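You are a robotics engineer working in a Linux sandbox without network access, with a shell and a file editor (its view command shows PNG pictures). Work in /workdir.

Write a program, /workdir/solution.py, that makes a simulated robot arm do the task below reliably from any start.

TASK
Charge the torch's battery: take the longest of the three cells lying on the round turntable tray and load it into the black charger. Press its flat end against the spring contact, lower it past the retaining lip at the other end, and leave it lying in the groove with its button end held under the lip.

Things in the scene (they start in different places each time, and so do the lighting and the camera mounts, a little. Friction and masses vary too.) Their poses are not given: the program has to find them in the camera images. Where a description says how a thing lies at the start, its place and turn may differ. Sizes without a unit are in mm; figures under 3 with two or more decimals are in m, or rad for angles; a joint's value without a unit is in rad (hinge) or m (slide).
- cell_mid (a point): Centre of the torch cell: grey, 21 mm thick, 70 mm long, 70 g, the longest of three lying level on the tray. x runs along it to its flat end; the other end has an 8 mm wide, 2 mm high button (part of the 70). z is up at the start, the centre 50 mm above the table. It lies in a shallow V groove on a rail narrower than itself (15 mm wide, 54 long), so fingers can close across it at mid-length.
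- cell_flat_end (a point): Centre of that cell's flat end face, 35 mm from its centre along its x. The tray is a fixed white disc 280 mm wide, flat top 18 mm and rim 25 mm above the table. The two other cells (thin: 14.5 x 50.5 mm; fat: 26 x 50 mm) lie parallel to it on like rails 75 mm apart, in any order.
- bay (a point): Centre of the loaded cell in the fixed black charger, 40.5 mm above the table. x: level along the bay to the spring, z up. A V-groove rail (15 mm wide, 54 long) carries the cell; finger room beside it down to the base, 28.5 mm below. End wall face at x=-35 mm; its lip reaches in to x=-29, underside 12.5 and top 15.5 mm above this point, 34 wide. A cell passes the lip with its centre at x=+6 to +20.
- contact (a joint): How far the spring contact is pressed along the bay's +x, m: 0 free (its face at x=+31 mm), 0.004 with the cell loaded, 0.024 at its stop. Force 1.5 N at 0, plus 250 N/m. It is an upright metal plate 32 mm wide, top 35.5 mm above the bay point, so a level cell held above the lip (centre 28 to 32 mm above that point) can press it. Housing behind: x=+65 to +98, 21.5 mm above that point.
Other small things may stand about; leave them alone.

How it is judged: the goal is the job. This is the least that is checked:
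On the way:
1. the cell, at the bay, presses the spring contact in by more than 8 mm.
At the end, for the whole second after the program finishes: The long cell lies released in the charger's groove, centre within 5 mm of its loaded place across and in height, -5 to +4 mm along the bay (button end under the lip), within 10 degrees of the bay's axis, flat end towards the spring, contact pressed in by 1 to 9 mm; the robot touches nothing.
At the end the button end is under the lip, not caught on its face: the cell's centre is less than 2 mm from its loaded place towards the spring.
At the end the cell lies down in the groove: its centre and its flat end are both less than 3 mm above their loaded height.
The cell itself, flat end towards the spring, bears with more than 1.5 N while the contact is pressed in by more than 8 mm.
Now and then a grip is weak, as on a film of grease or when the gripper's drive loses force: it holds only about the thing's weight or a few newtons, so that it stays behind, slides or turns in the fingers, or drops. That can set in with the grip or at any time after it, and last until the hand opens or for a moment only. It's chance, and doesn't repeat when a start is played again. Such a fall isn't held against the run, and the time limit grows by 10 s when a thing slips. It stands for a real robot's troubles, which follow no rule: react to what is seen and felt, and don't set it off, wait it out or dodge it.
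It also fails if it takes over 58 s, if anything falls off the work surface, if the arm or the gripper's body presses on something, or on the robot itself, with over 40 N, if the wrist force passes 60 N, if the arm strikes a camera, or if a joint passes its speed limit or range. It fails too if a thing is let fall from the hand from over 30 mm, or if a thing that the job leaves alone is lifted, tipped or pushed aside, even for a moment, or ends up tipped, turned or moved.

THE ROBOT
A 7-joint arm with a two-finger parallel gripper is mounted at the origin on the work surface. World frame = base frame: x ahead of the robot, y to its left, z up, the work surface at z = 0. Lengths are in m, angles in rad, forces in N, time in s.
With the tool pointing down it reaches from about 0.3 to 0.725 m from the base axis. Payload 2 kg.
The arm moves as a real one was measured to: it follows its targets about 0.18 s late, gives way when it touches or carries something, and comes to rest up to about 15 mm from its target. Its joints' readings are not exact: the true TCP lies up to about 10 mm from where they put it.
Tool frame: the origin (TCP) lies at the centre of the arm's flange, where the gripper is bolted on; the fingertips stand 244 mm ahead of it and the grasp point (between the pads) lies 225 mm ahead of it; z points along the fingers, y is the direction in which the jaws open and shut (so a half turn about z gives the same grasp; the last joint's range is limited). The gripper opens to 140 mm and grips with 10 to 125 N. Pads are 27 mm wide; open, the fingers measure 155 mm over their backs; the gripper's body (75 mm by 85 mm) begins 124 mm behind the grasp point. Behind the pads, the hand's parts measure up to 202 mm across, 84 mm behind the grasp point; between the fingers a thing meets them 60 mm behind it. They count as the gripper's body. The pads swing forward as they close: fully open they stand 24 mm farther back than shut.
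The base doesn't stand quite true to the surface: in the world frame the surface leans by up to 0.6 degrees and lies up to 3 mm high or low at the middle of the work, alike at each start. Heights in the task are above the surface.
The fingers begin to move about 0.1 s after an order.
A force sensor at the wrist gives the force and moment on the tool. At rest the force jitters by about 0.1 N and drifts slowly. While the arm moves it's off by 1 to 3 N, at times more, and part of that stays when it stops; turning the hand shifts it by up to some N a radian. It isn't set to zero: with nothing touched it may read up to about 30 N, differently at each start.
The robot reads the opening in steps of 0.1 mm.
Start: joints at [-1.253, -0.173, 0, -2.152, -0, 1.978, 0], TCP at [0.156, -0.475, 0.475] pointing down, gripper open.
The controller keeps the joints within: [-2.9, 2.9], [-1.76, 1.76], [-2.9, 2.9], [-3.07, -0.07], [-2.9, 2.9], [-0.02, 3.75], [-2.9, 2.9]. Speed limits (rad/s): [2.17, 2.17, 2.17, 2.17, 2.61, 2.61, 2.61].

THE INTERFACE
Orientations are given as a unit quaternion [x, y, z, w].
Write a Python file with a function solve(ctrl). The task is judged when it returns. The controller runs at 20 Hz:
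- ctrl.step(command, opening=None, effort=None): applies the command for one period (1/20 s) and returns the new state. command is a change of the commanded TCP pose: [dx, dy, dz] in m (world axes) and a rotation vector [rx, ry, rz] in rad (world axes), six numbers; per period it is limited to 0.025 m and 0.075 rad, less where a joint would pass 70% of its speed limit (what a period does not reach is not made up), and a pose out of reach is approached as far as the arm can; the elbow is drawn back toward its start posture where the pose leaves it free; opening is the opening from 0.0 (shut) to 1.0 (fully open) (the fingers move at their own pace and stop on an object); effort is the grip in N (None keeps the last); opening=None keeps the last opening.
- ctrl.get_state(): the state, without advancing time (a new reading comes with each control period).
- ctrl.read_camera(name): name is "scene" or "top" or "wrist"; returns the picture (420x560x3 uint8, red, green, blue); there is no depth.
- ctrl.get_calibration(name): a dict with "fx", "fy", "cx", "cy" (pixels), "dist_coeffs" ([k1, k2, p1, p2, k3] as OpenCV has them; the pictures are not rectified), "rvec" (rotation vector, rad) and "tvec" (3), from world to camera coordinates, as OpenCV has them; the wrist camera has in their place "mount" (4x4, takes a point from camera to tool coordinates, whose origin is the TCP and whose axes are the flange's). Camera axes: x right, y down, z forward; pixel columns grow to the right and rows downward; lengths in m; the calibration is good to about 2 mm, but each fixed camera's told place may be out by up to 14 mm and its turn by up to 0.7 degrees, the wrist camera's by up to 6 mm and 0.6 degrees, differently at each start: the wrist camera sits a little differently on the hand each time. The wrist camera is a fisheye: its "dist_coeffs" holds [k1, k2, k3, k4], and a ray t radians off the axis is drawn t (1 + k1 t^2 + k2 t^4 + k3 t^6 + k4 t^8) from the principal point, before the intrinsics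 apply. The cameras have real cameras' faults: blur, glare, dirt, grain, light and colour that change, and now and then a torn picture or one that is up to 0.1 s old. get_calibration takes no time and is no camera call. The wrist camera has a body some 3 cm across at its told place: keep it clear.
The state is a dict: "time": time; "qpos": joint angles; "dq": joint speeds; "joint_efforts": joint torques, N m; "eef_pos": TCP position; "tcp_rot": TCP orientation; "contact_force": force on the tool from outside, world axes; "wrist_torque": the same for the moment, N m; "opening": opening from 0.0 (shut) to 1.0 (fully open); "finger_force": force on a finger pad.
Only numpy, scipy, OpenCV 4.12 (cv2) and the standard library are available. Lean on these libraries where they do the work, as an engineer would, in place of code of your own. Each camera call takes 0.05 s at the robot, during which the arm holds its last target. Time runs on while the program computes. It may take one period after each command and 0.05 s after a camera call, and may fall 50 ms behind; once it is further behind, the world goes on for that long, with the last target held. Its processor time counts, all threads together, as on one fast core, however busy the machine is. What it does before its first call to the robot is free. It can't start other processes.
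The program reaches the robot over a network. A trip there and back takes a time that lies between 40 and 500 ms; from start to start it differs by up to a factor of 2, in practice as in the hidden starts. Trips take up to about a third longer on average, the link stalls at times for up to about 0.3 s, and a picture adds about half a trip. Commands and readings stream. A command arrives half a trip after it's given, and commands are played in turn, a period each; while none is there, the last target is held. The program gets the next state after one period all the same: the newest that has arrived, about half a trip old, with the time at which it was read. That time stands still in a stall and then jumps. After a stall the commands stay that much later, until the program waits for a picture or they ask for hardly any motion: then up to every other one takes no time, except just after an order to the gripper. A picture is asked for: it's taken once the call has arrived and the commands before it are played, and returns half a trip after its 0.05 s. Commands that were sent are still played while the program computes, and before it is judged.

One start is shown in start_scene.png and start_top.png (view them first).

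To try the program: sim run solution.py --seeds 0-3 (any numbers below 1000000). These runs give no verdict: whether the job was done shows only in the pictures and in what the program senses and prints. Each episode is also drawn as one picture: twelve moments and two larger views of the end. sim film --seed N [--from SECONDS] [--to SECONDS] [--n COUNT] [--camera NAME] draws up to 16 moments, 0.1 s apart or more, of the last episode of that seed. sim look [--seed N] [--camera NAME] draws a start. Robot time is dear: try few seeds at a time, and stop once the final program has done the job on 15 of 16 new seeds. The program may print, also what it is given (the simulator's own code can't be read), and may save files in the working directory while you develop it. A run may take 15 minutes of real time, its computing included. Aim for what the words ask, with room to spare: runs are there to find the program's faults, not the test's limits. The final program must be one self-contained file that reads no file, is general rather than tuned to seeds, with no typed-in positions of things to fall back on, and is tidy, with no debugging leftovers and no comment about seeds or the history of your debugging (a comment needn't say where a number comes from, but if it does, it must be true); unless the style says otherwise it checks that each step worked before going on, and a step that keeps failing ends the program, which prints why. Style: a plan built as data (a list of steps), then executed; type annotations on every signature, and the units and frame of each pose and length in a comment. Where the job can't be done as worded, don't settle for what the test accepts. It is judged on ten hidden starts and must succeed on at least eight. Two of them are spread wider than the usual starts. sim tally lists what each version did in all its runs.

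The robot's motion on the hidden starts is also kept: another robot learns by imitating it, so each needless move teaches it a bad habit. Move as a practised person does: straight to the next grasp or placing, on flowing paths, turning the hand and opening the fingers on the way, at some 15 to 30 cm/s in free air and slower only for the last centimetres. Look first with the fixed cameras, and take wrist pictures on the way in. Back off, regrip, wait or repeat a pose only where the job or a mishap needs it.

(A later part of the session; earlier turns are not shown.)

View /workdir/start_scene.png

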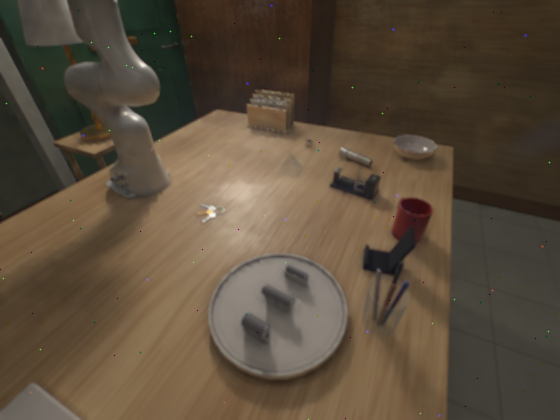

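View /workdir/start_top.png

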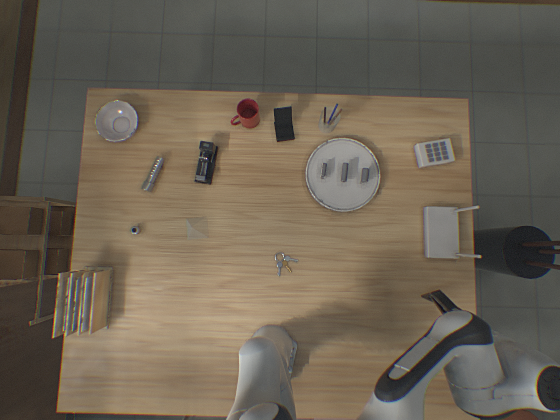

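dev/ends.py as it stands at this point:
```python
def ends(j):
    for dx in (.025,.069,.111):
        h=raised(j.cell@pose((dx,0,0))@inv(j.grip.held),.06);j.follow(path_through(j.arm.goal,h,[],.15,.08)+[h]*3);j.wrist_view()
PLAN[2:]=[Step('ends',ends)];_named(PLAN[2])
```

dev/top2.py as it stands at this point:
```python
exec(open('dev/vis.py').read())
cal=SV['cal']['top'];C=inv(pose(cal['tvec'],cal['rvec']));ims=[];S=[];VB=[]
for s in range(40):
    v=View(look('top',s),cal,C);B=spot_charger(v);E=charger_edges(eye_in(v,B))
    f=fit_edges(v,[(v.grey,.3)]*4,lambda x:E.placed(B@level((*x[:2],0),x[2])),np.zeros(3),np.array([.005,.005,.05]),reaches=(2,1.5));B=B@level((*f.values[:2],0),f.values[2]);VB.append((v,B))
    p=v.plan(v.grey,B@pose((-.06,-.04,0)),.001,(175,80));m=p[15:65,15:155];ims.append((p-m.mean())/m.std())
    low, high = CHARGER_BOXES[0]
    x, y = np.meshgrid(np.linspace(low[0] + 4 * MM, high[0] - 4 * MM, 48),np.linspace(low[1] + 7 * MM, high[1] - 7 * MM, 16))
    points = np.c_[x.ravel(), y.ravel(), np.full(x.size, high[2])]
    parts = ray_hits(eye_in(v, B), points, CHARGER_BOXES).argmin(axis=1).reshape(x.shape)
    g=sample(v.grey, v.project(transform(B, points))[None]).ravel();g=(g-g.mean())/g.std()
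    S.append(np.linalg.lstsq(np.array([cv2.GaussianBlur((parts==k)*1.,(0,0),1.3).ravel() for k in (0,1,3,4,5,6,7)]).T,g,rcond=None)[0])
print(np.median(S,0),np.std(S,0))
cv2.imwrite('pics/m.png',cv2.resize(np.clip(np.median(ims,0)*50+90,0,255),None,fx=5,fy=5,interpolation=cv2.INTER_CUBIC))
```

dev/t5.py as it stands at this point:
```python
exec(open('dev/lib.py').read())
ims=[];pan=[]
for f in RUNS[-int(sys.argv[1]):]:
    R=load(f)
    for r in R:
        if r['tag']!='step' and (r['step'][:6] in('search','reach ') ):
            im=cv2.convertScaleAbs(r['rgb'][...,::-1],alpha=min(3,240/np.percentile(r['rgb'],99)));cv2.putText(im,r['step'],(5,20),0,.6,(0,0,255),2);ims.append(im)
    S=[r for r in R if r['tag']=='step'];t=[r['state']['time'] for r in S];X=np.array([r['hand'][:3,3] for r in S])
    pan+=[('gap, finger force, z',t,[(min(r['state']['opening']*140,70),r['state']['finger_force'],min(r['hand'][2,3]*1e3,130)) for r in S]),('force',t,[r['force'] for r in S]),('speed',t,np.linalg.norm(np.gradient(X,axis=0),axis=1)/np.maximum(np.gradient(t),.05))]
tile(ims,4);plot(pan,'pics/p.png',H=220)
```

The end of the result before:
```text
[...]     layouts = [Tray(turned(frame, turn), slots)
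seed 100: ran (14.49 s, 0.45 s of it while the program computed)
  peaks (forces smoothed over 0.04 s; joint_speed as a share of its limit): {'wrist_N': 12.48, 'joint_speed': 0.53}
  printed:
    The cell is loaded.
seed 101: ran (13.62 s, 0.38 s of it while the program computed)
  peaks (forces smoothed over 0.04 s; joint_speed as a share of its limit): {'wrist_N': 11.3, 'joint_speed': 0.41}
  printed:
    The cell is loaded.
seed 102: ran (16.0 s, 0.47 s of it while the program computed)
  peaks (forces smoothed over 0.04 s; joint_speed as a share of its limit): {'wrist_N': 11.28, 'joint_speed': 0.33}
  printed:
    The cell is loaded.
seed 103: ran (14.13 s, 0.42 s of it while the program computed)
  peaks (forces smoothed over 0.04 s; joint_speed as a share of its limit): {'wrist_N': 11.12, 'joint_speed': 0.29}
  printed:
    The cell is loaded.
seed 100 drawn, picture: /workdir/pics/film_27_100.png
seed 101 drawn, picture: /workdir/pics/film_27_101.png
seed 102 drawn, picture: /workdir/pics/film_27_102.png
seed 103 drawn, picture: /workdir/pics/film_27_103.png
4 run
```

```bash
cd /workdir && cat > dev/ends.py <<'E'
import sys,glob,cv2,numpy as np
ims=[]
for s in sys.argv[1:]:
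    f=sorted(glob.glob(f'pics/film_*_{s}.png'))[-1];im=cv2.imread(f)
    a=cv2.resize(im[675+150:675+350,230:410],None,fx=2.4,fy=2.4,interpolation=cv2.INTER_CUBIC)
    a=cv2.convertScaleAbs(a,alpha=1.4)
    b=cv2.resize(im[675+60:675+360,660:1140],(a.shape[1],270));cv2.putText(a,s,(5,25),0,.9,(0,0,255),2)
    ims.append(np.vstack([a,b]))
ims+=[ims[0]*0]*(-len(ims)%4)
cv2.imwrite('pics/m.png',np.vstack([np.hstack(ims[i:i+4]) for i in range(0,len(ims),4)]))
E
python3 dev/ends.py 100 101 102 103
```

View /workdir/pics/m.png

View /workdir/pics/film_27_100.png

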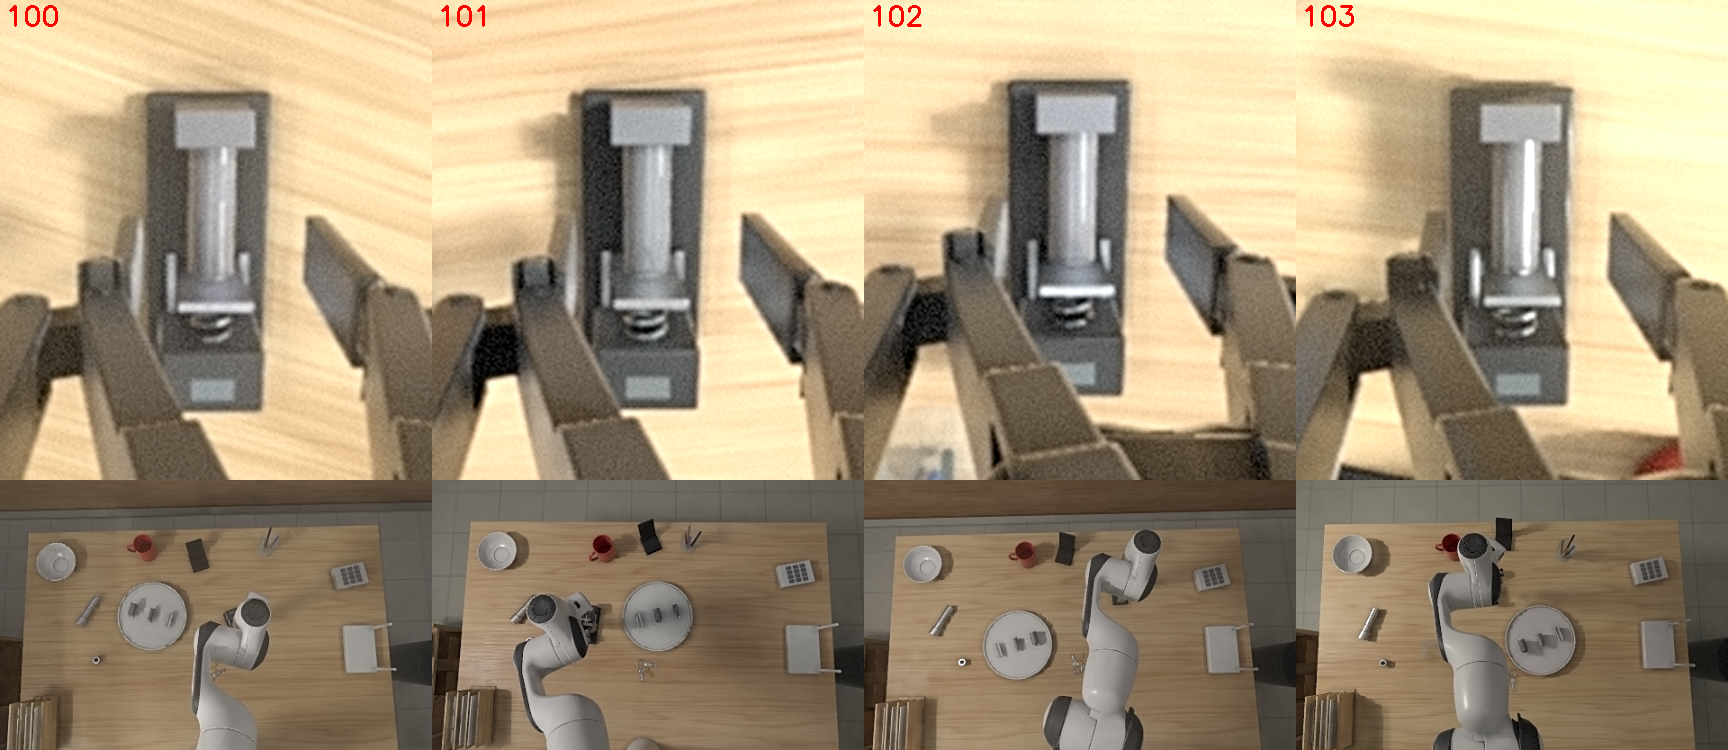

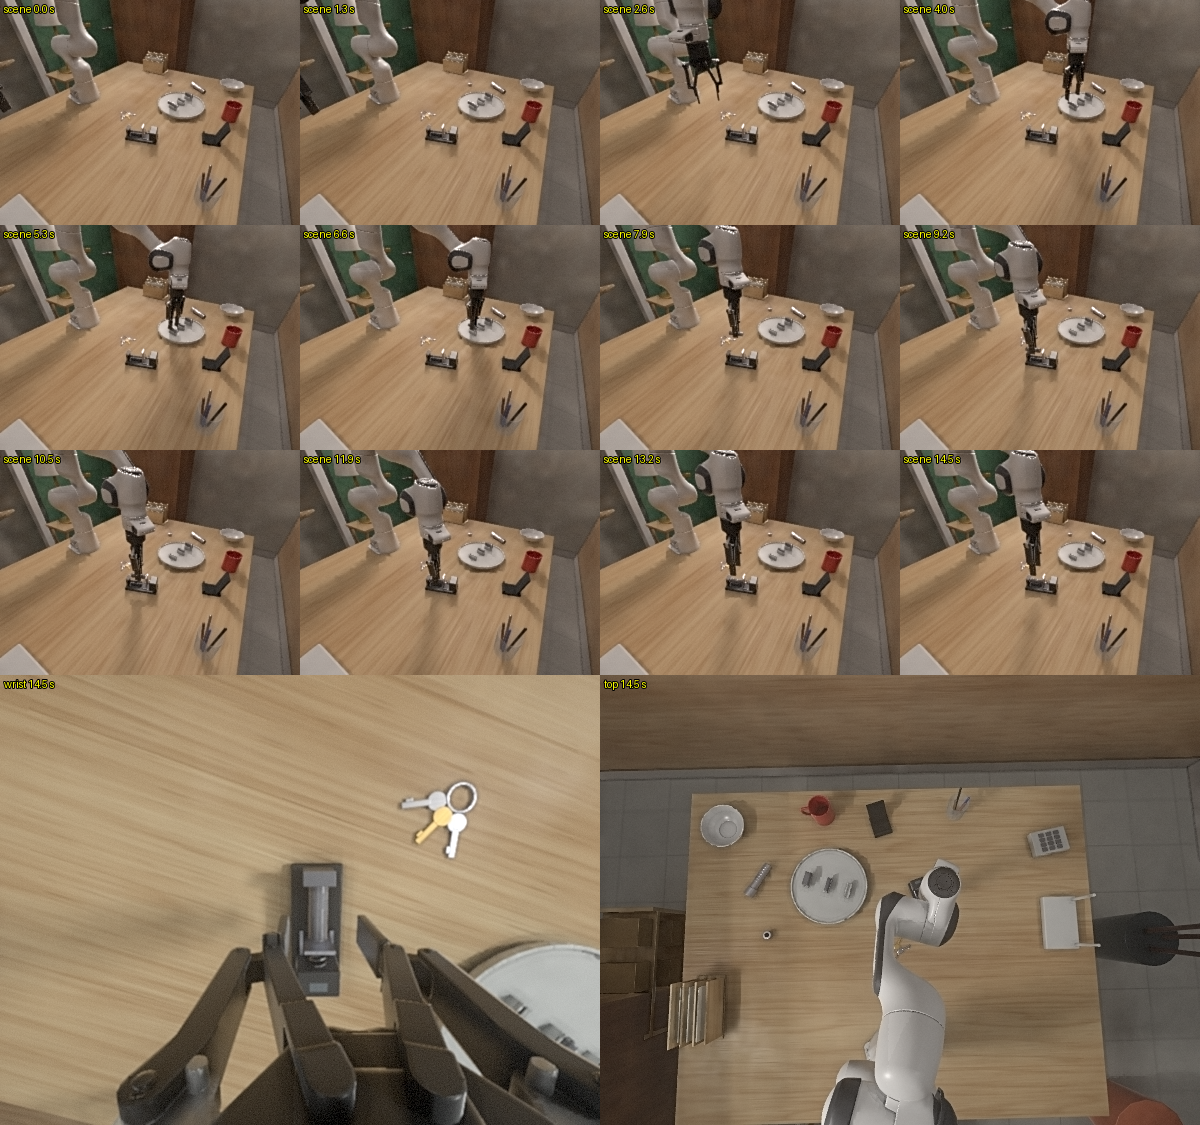

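```bash
cd /workdir && sim run solution.py --seeds 104-109 | grep -v drawn; python3 dev/ends.py 104 105 106 107 108 109
```

View /workdir/pics/m.png

```text
seed 104: ran (15.82 s, 0.44 s of it while the program computed)
  peaks (forces smoothed over 0.04 s; joint_speed as a share of its limit): {'wrist_N': 11.2, 'joint_speed': 0.33}
  printed:
    The cell is loaded.
seed 105: ran (16.96 s, 0.63 s of it while the program computed)
  peaks (forces smoothed over 0.04 s; joint_speed as a share of its limit): {'wrist_N': 11.34, 'joint_speed': 0.32}
  printed:
    Could not reach over the tray: the wrist camera does not show the tray.
    The cell is loaded.
seed 106: ran (32.45 s, 0.64 s of it while the program computed)
  peaks (forces smoothed over 0.04 s; joint_speed as a share of its limit): {'wrist_N': 15.29, 'joint_speed': 0.38}
  printed:
    Could not slide it under the lip: the button end caught on the lip.
    The cell is loaded.
seed 107: ran (24.56 s, 0.45 s of it while the program computed)
  peaks (forces smoothed over 0.04 s; joint_speed as a share of its limit): {'wrist_N': 12.24, 'joint_speed': 0.33}
  printed:
    Could not carry it to the charger: the grip has lost its force.
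    The cell is loaded.
seed 108: ran (14.54 s, 0.47 s of it while the program computed)
  peaks (forces smoothed over 0.04 s; joint_speed as a share of its limit): {'wrist_N': 10.98, 'joint_speed': 0.36}
  printed:
    The cell is loaded.
seed 109: ran (15.45 s, 0.41 s of it while the program computed)
  peaks (forces smoothed over 0.04 s; joint_speed as a share of its limit): {'wrist_N': 11.42, 'joint_speed': 0.24}
  printed:
    The cell is loaded.
6 run
```

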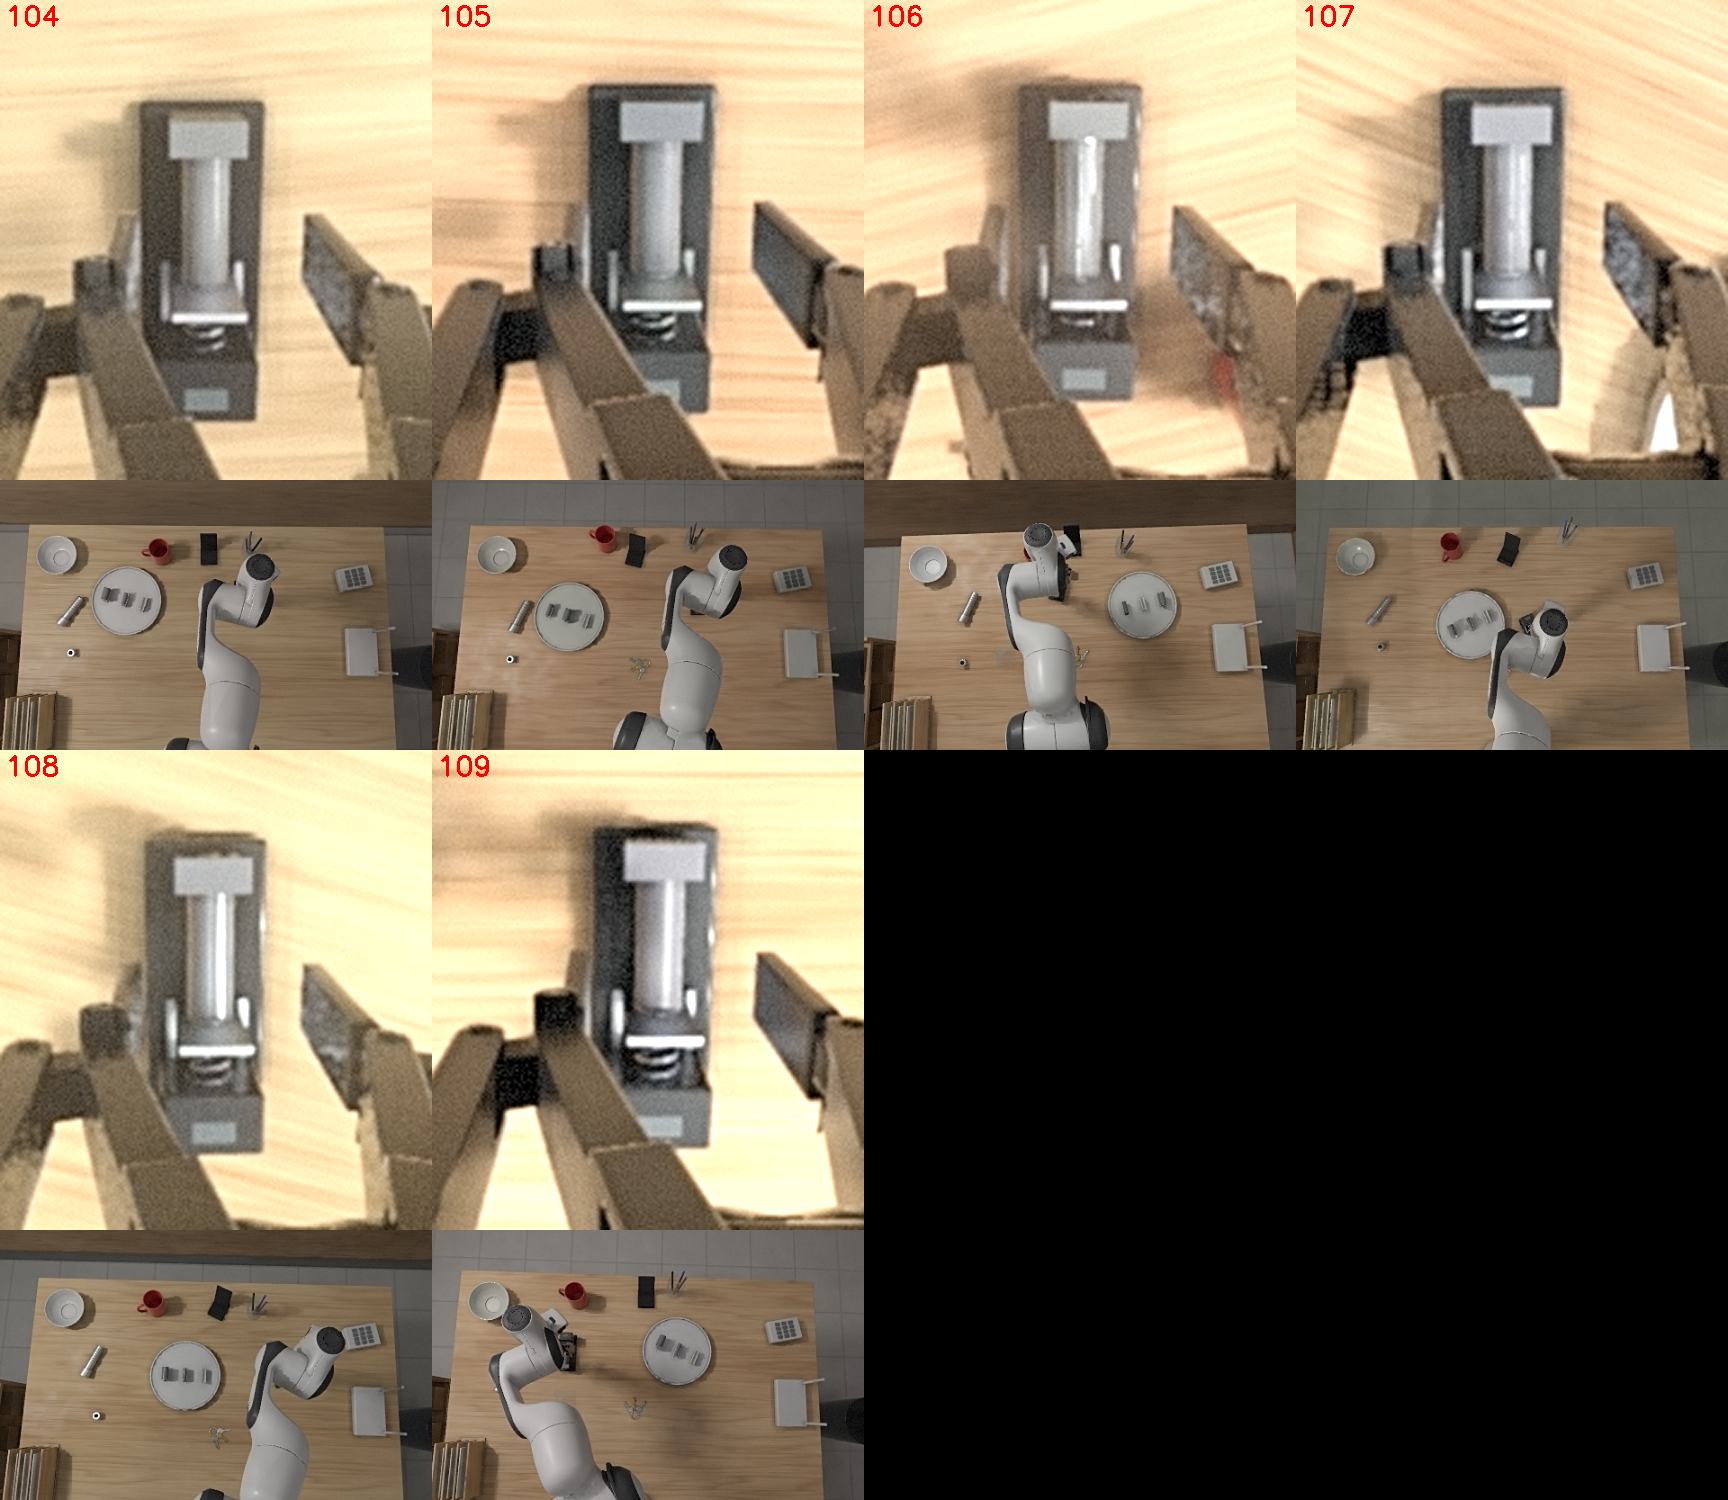

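```bash
cd /workdir && sim film --seed 106 --from 10 --to 16 --n 16 --camera wrist; sim run dev/dbg.py --seeds 105-106 | grep -v drawn
```

```text
picture: /workdir/pics/part_5_106.png
seed 105: ran (11.34 s, 0.88 s of it while the program computed)
  peaks (forces smoothed over 0.04 s; joint_speed as a share of its limit): {'wrist_N': 3.2, 'joint_speed': 0.32}
  printed:
      mount 100.0 4
      look the tray 52.8
      look the tray 50.9
      look the tray 53.5
    Could not reach over the tray: the wrist camera does not show the tray.
      look the tray 53.3
      look the tray 53.7
      look the tray 52.6
    Could not reach over the tray: the wrist camera does not show the tray.
      look the tray 52.3
      look the tray 54.0
      look the tray 53.1
    Could not reach over the tray: the wrist camera does not show the tray.
      look the tray 53.3
      look the tray 50.0
      look the tray 51.6
    Could not reach over the tray: the wrist camera does not show the tray.
    Giving up: this step has failed 4 times.
    /workdir/data/r_1799221337878.pkl
seed 106: ran (31.92 s, 0.69 s of it while the program computed)
  peaks (forces smoothed over 0.04 s; joint_speed as a share of its limit): {'wrist_N': 14.01, 'joint_speed': 0.38}
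  printed:
      mount 100.0 4
      look the tray 83.7
      sighted tray [0. 0. 0. 0. 0. 0. 0.] [ 606.1 -281.6    1.6] [-0.3  0.3  0. ]
      jut 1.3
      look tray again 92.3
      sighted tray [ 0.  -0.1 -0.1 -0.1 -2.2 -2.8 -0.1] [ 6.044e+02 -2.819e+02  6.000e-01] [-1.  -0.2  0.3]
      held [-1.7 -7.4 -3.8] 17.3
      look the charger 72.4
      bay moved [ -0.    0.8   0.5  -0.1   0.2 -18. ] 17.3
      sighted bay [ 0.  -0.1 -0.1 -0.1 -2.2 -2.8 -0.1] [683.9  59.4  44.1] [0. 0. 0.]
      pressed 76.0 [ 2.6  3.3 -0.1  0.1 -0.1 11.2] [14.1  1.  32.5] [-4.9  0.5  1.5]
      sighted bay [-0.   0.7  0.4 -0.1  4.3 -2.1 -0.9] [685.7  63.7  42.6] [-0.9  1.  -1.4]
      lowered True 2.4 [14.1 -2.4  3.2] [-7.  -1.3  9.2] [685.7  63.7  42.6] [ 6.053e+02 -2.798e+02  1.000e-01]
      home False [ 3.7 -2.   0.1] [-3. -0. -1.] [ 2.8 -1.1  4.1]
    Could not slide it under the lip: the button end caught on the lip.
      put [ 1.  -0.1  3.5 -0.8 -2.   0.3] [-0.9  1.6  3.5]
      look the cell 42.4
      cell [ 607. -280.   50.] 11.5 True
      jut 1.7
      held [-1.2 -6.5 -0.3] 17.5
      look the charger 73.1
      bay moved [-1.6 -2.5  0.5 -0.   0.1 -8.2] 17.3
      sighted bay [-0.   0.7  0.5 -0.1  5.8 -3.2 -1.5] [684.8  63.3  43.6] [ 0.7  2.1 -2.7]
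      pressed 78.8 [ 1.2  1.7  0.   0.  -0.   1. ] [13.  -0.3 32.7] [-5.8 -0.3  0.4]
      sighted bay [ 0.   1.2  0.8 -0.5  8.9 -3.1 -2.2] [684.9  64.8  42.9] [-1.1 -0.1 -0.7]
      lowered True 1.6 [13.7 -1.1  3.4] [-7.5 -0.3  7.3] [684.9  64.8  42.9] [ 6.052e+02 -2.781e+02 -5.000e-01]
      home True [ 1.9 -0.9  0. ] [-3. -0. -1.] [ 0.3 -1.   2.9]
      release [ 1.9 -0.9  0. ]
      look the charger 87.5
      final 6.5 30.5
    The cell is loaded.
    /workdir/data/r_1799221369172.pkl
2 run
```

```bash
cd /workdir && cat > dev/t9.py <<'E'
exec(open('dev/lib.py').read())
R=load(RUNS[-2]);ims=[]
for r in pics(R,'reach')[:1]:
    v=r['v'];T=find_row(v,Tray(*r['tray']));T,s=measure_tray(v,T,range(3));print(s,T.slots,r['tray'][1],T.slides*1e3,twist(r['tray'][0],T.frame)*1e3)
    e=joined([rim_edges(120).placed(T.frame)]+[o.placed(T.cell(i)) for i,o in enumerate(row_edges(v,T,1))])
    ims.append(draw(v,e))
tile(ims,1,'pics/m0.png')
R=load(RUNS[-1]);ims=[]
for r in [r for r in R if r['tag']=='wrist' and r['step'][:4] in('carr','pres','let ')]:
    v=r['v'];b,s=measure_bay(v,r['bay'],.022 if r['step'][0]=='c' else .004,.0015);print(r['step'],s,b[:3,3]*1e3,np.degrees(yaw_of(b)))
    ims.append(draw(v,charger_edges(eye_in(v,b)).placed(b),f=4))
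tile(ims,5)
E
python3 dev/t9.py
```

View /workdir/pics/m0.png

View /workdir/pics/m.png

```text
0.5280373831775701 (-1, 0, 1) (-1, 1, 0) [-0.56 -0.3  -4.93] [-17.67 -27.73  -2.31   8.73  -5.06 -15.1 ]
carry it to the charger 0.7243589743589743 [683.94  59.35  44.13] -15.026527516400536
press the contact 0.7510729613733905 [686.53  62.55  44.05] -14.49981479365927
carry it to the charger 0.7307692307692307 [684.09  61.15  46.27] -14.854414117739125
press the contact 0.7878787878787878 [686.04  64.92  43.62] -14.818680692836988
let go and check 0.8754716981132076 [684.91  66.6   45.82] -14.447642728031743
```

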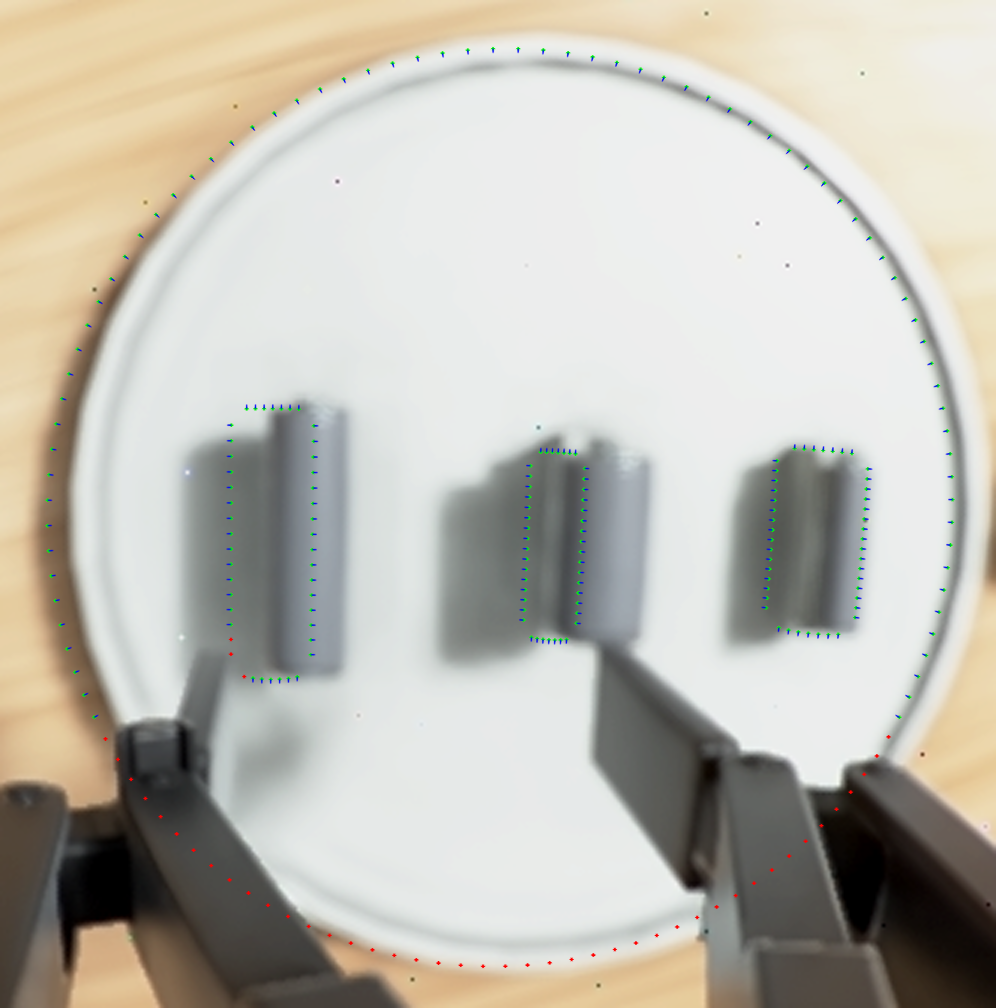

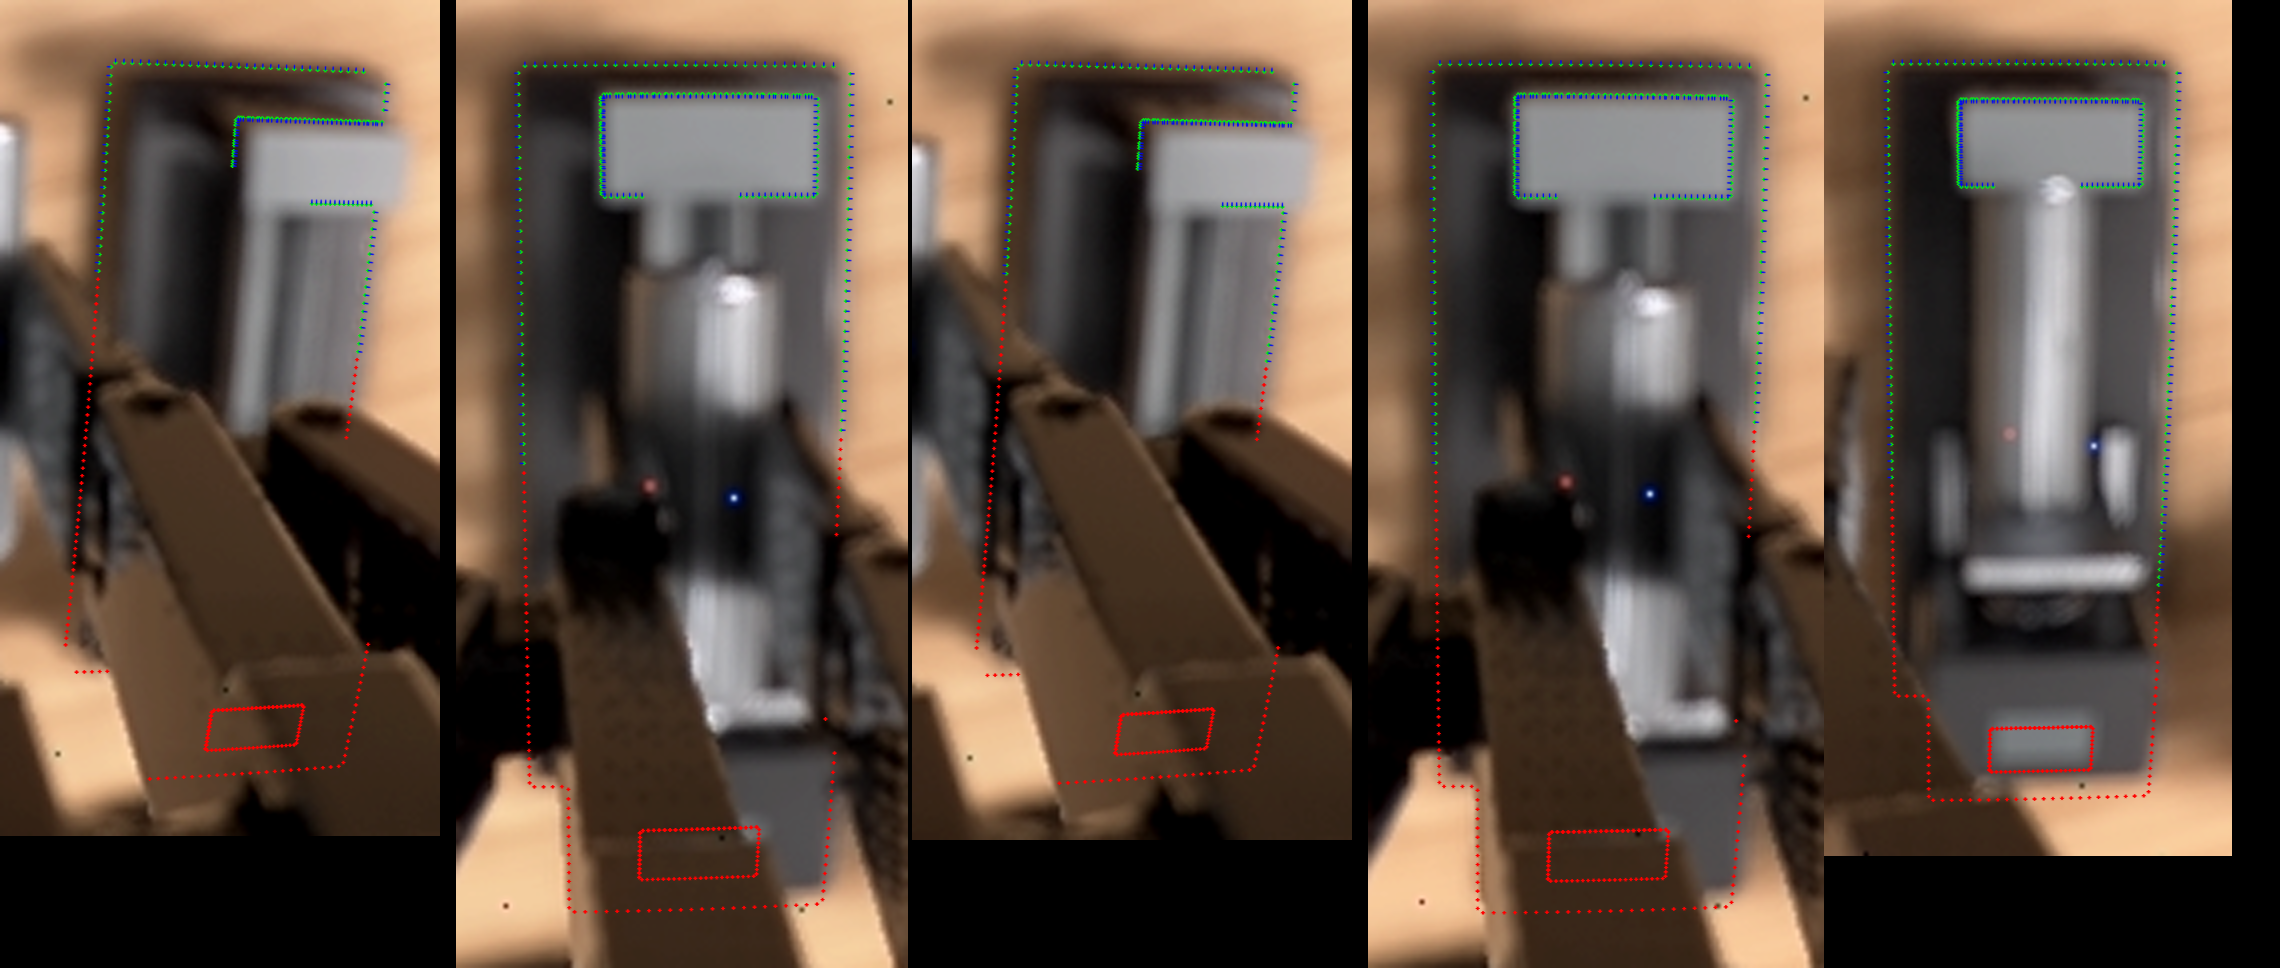

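```bash
cd /workdir && cat > dev/t10.py <<'E'
exec(open('dev/lib.py').read())
ims=[]
for n in (0,2,5,8,13,-2,-1,-3):
    R=load(RUNS[n]);v=pics(R,'reach')[0]['v']
    b=cv2.cvtColor(np.clip(v.blue,0,255).astype(np.uint8),cv2.COLOR_GRAY2BGR)
    c=cv2.cvtColor(np.clip((200-v.warmth-60)*4,0,255).astype(np.uint8),cv2.COLOR_GRAY2BGR)
    ims+=[x[40:380,100:500] for x in (v.rgb[...,::-1].copy(),b,c)]
tile(ims,6)
E
python3 dev/t10.py
```

View /workdir/pics/m.png

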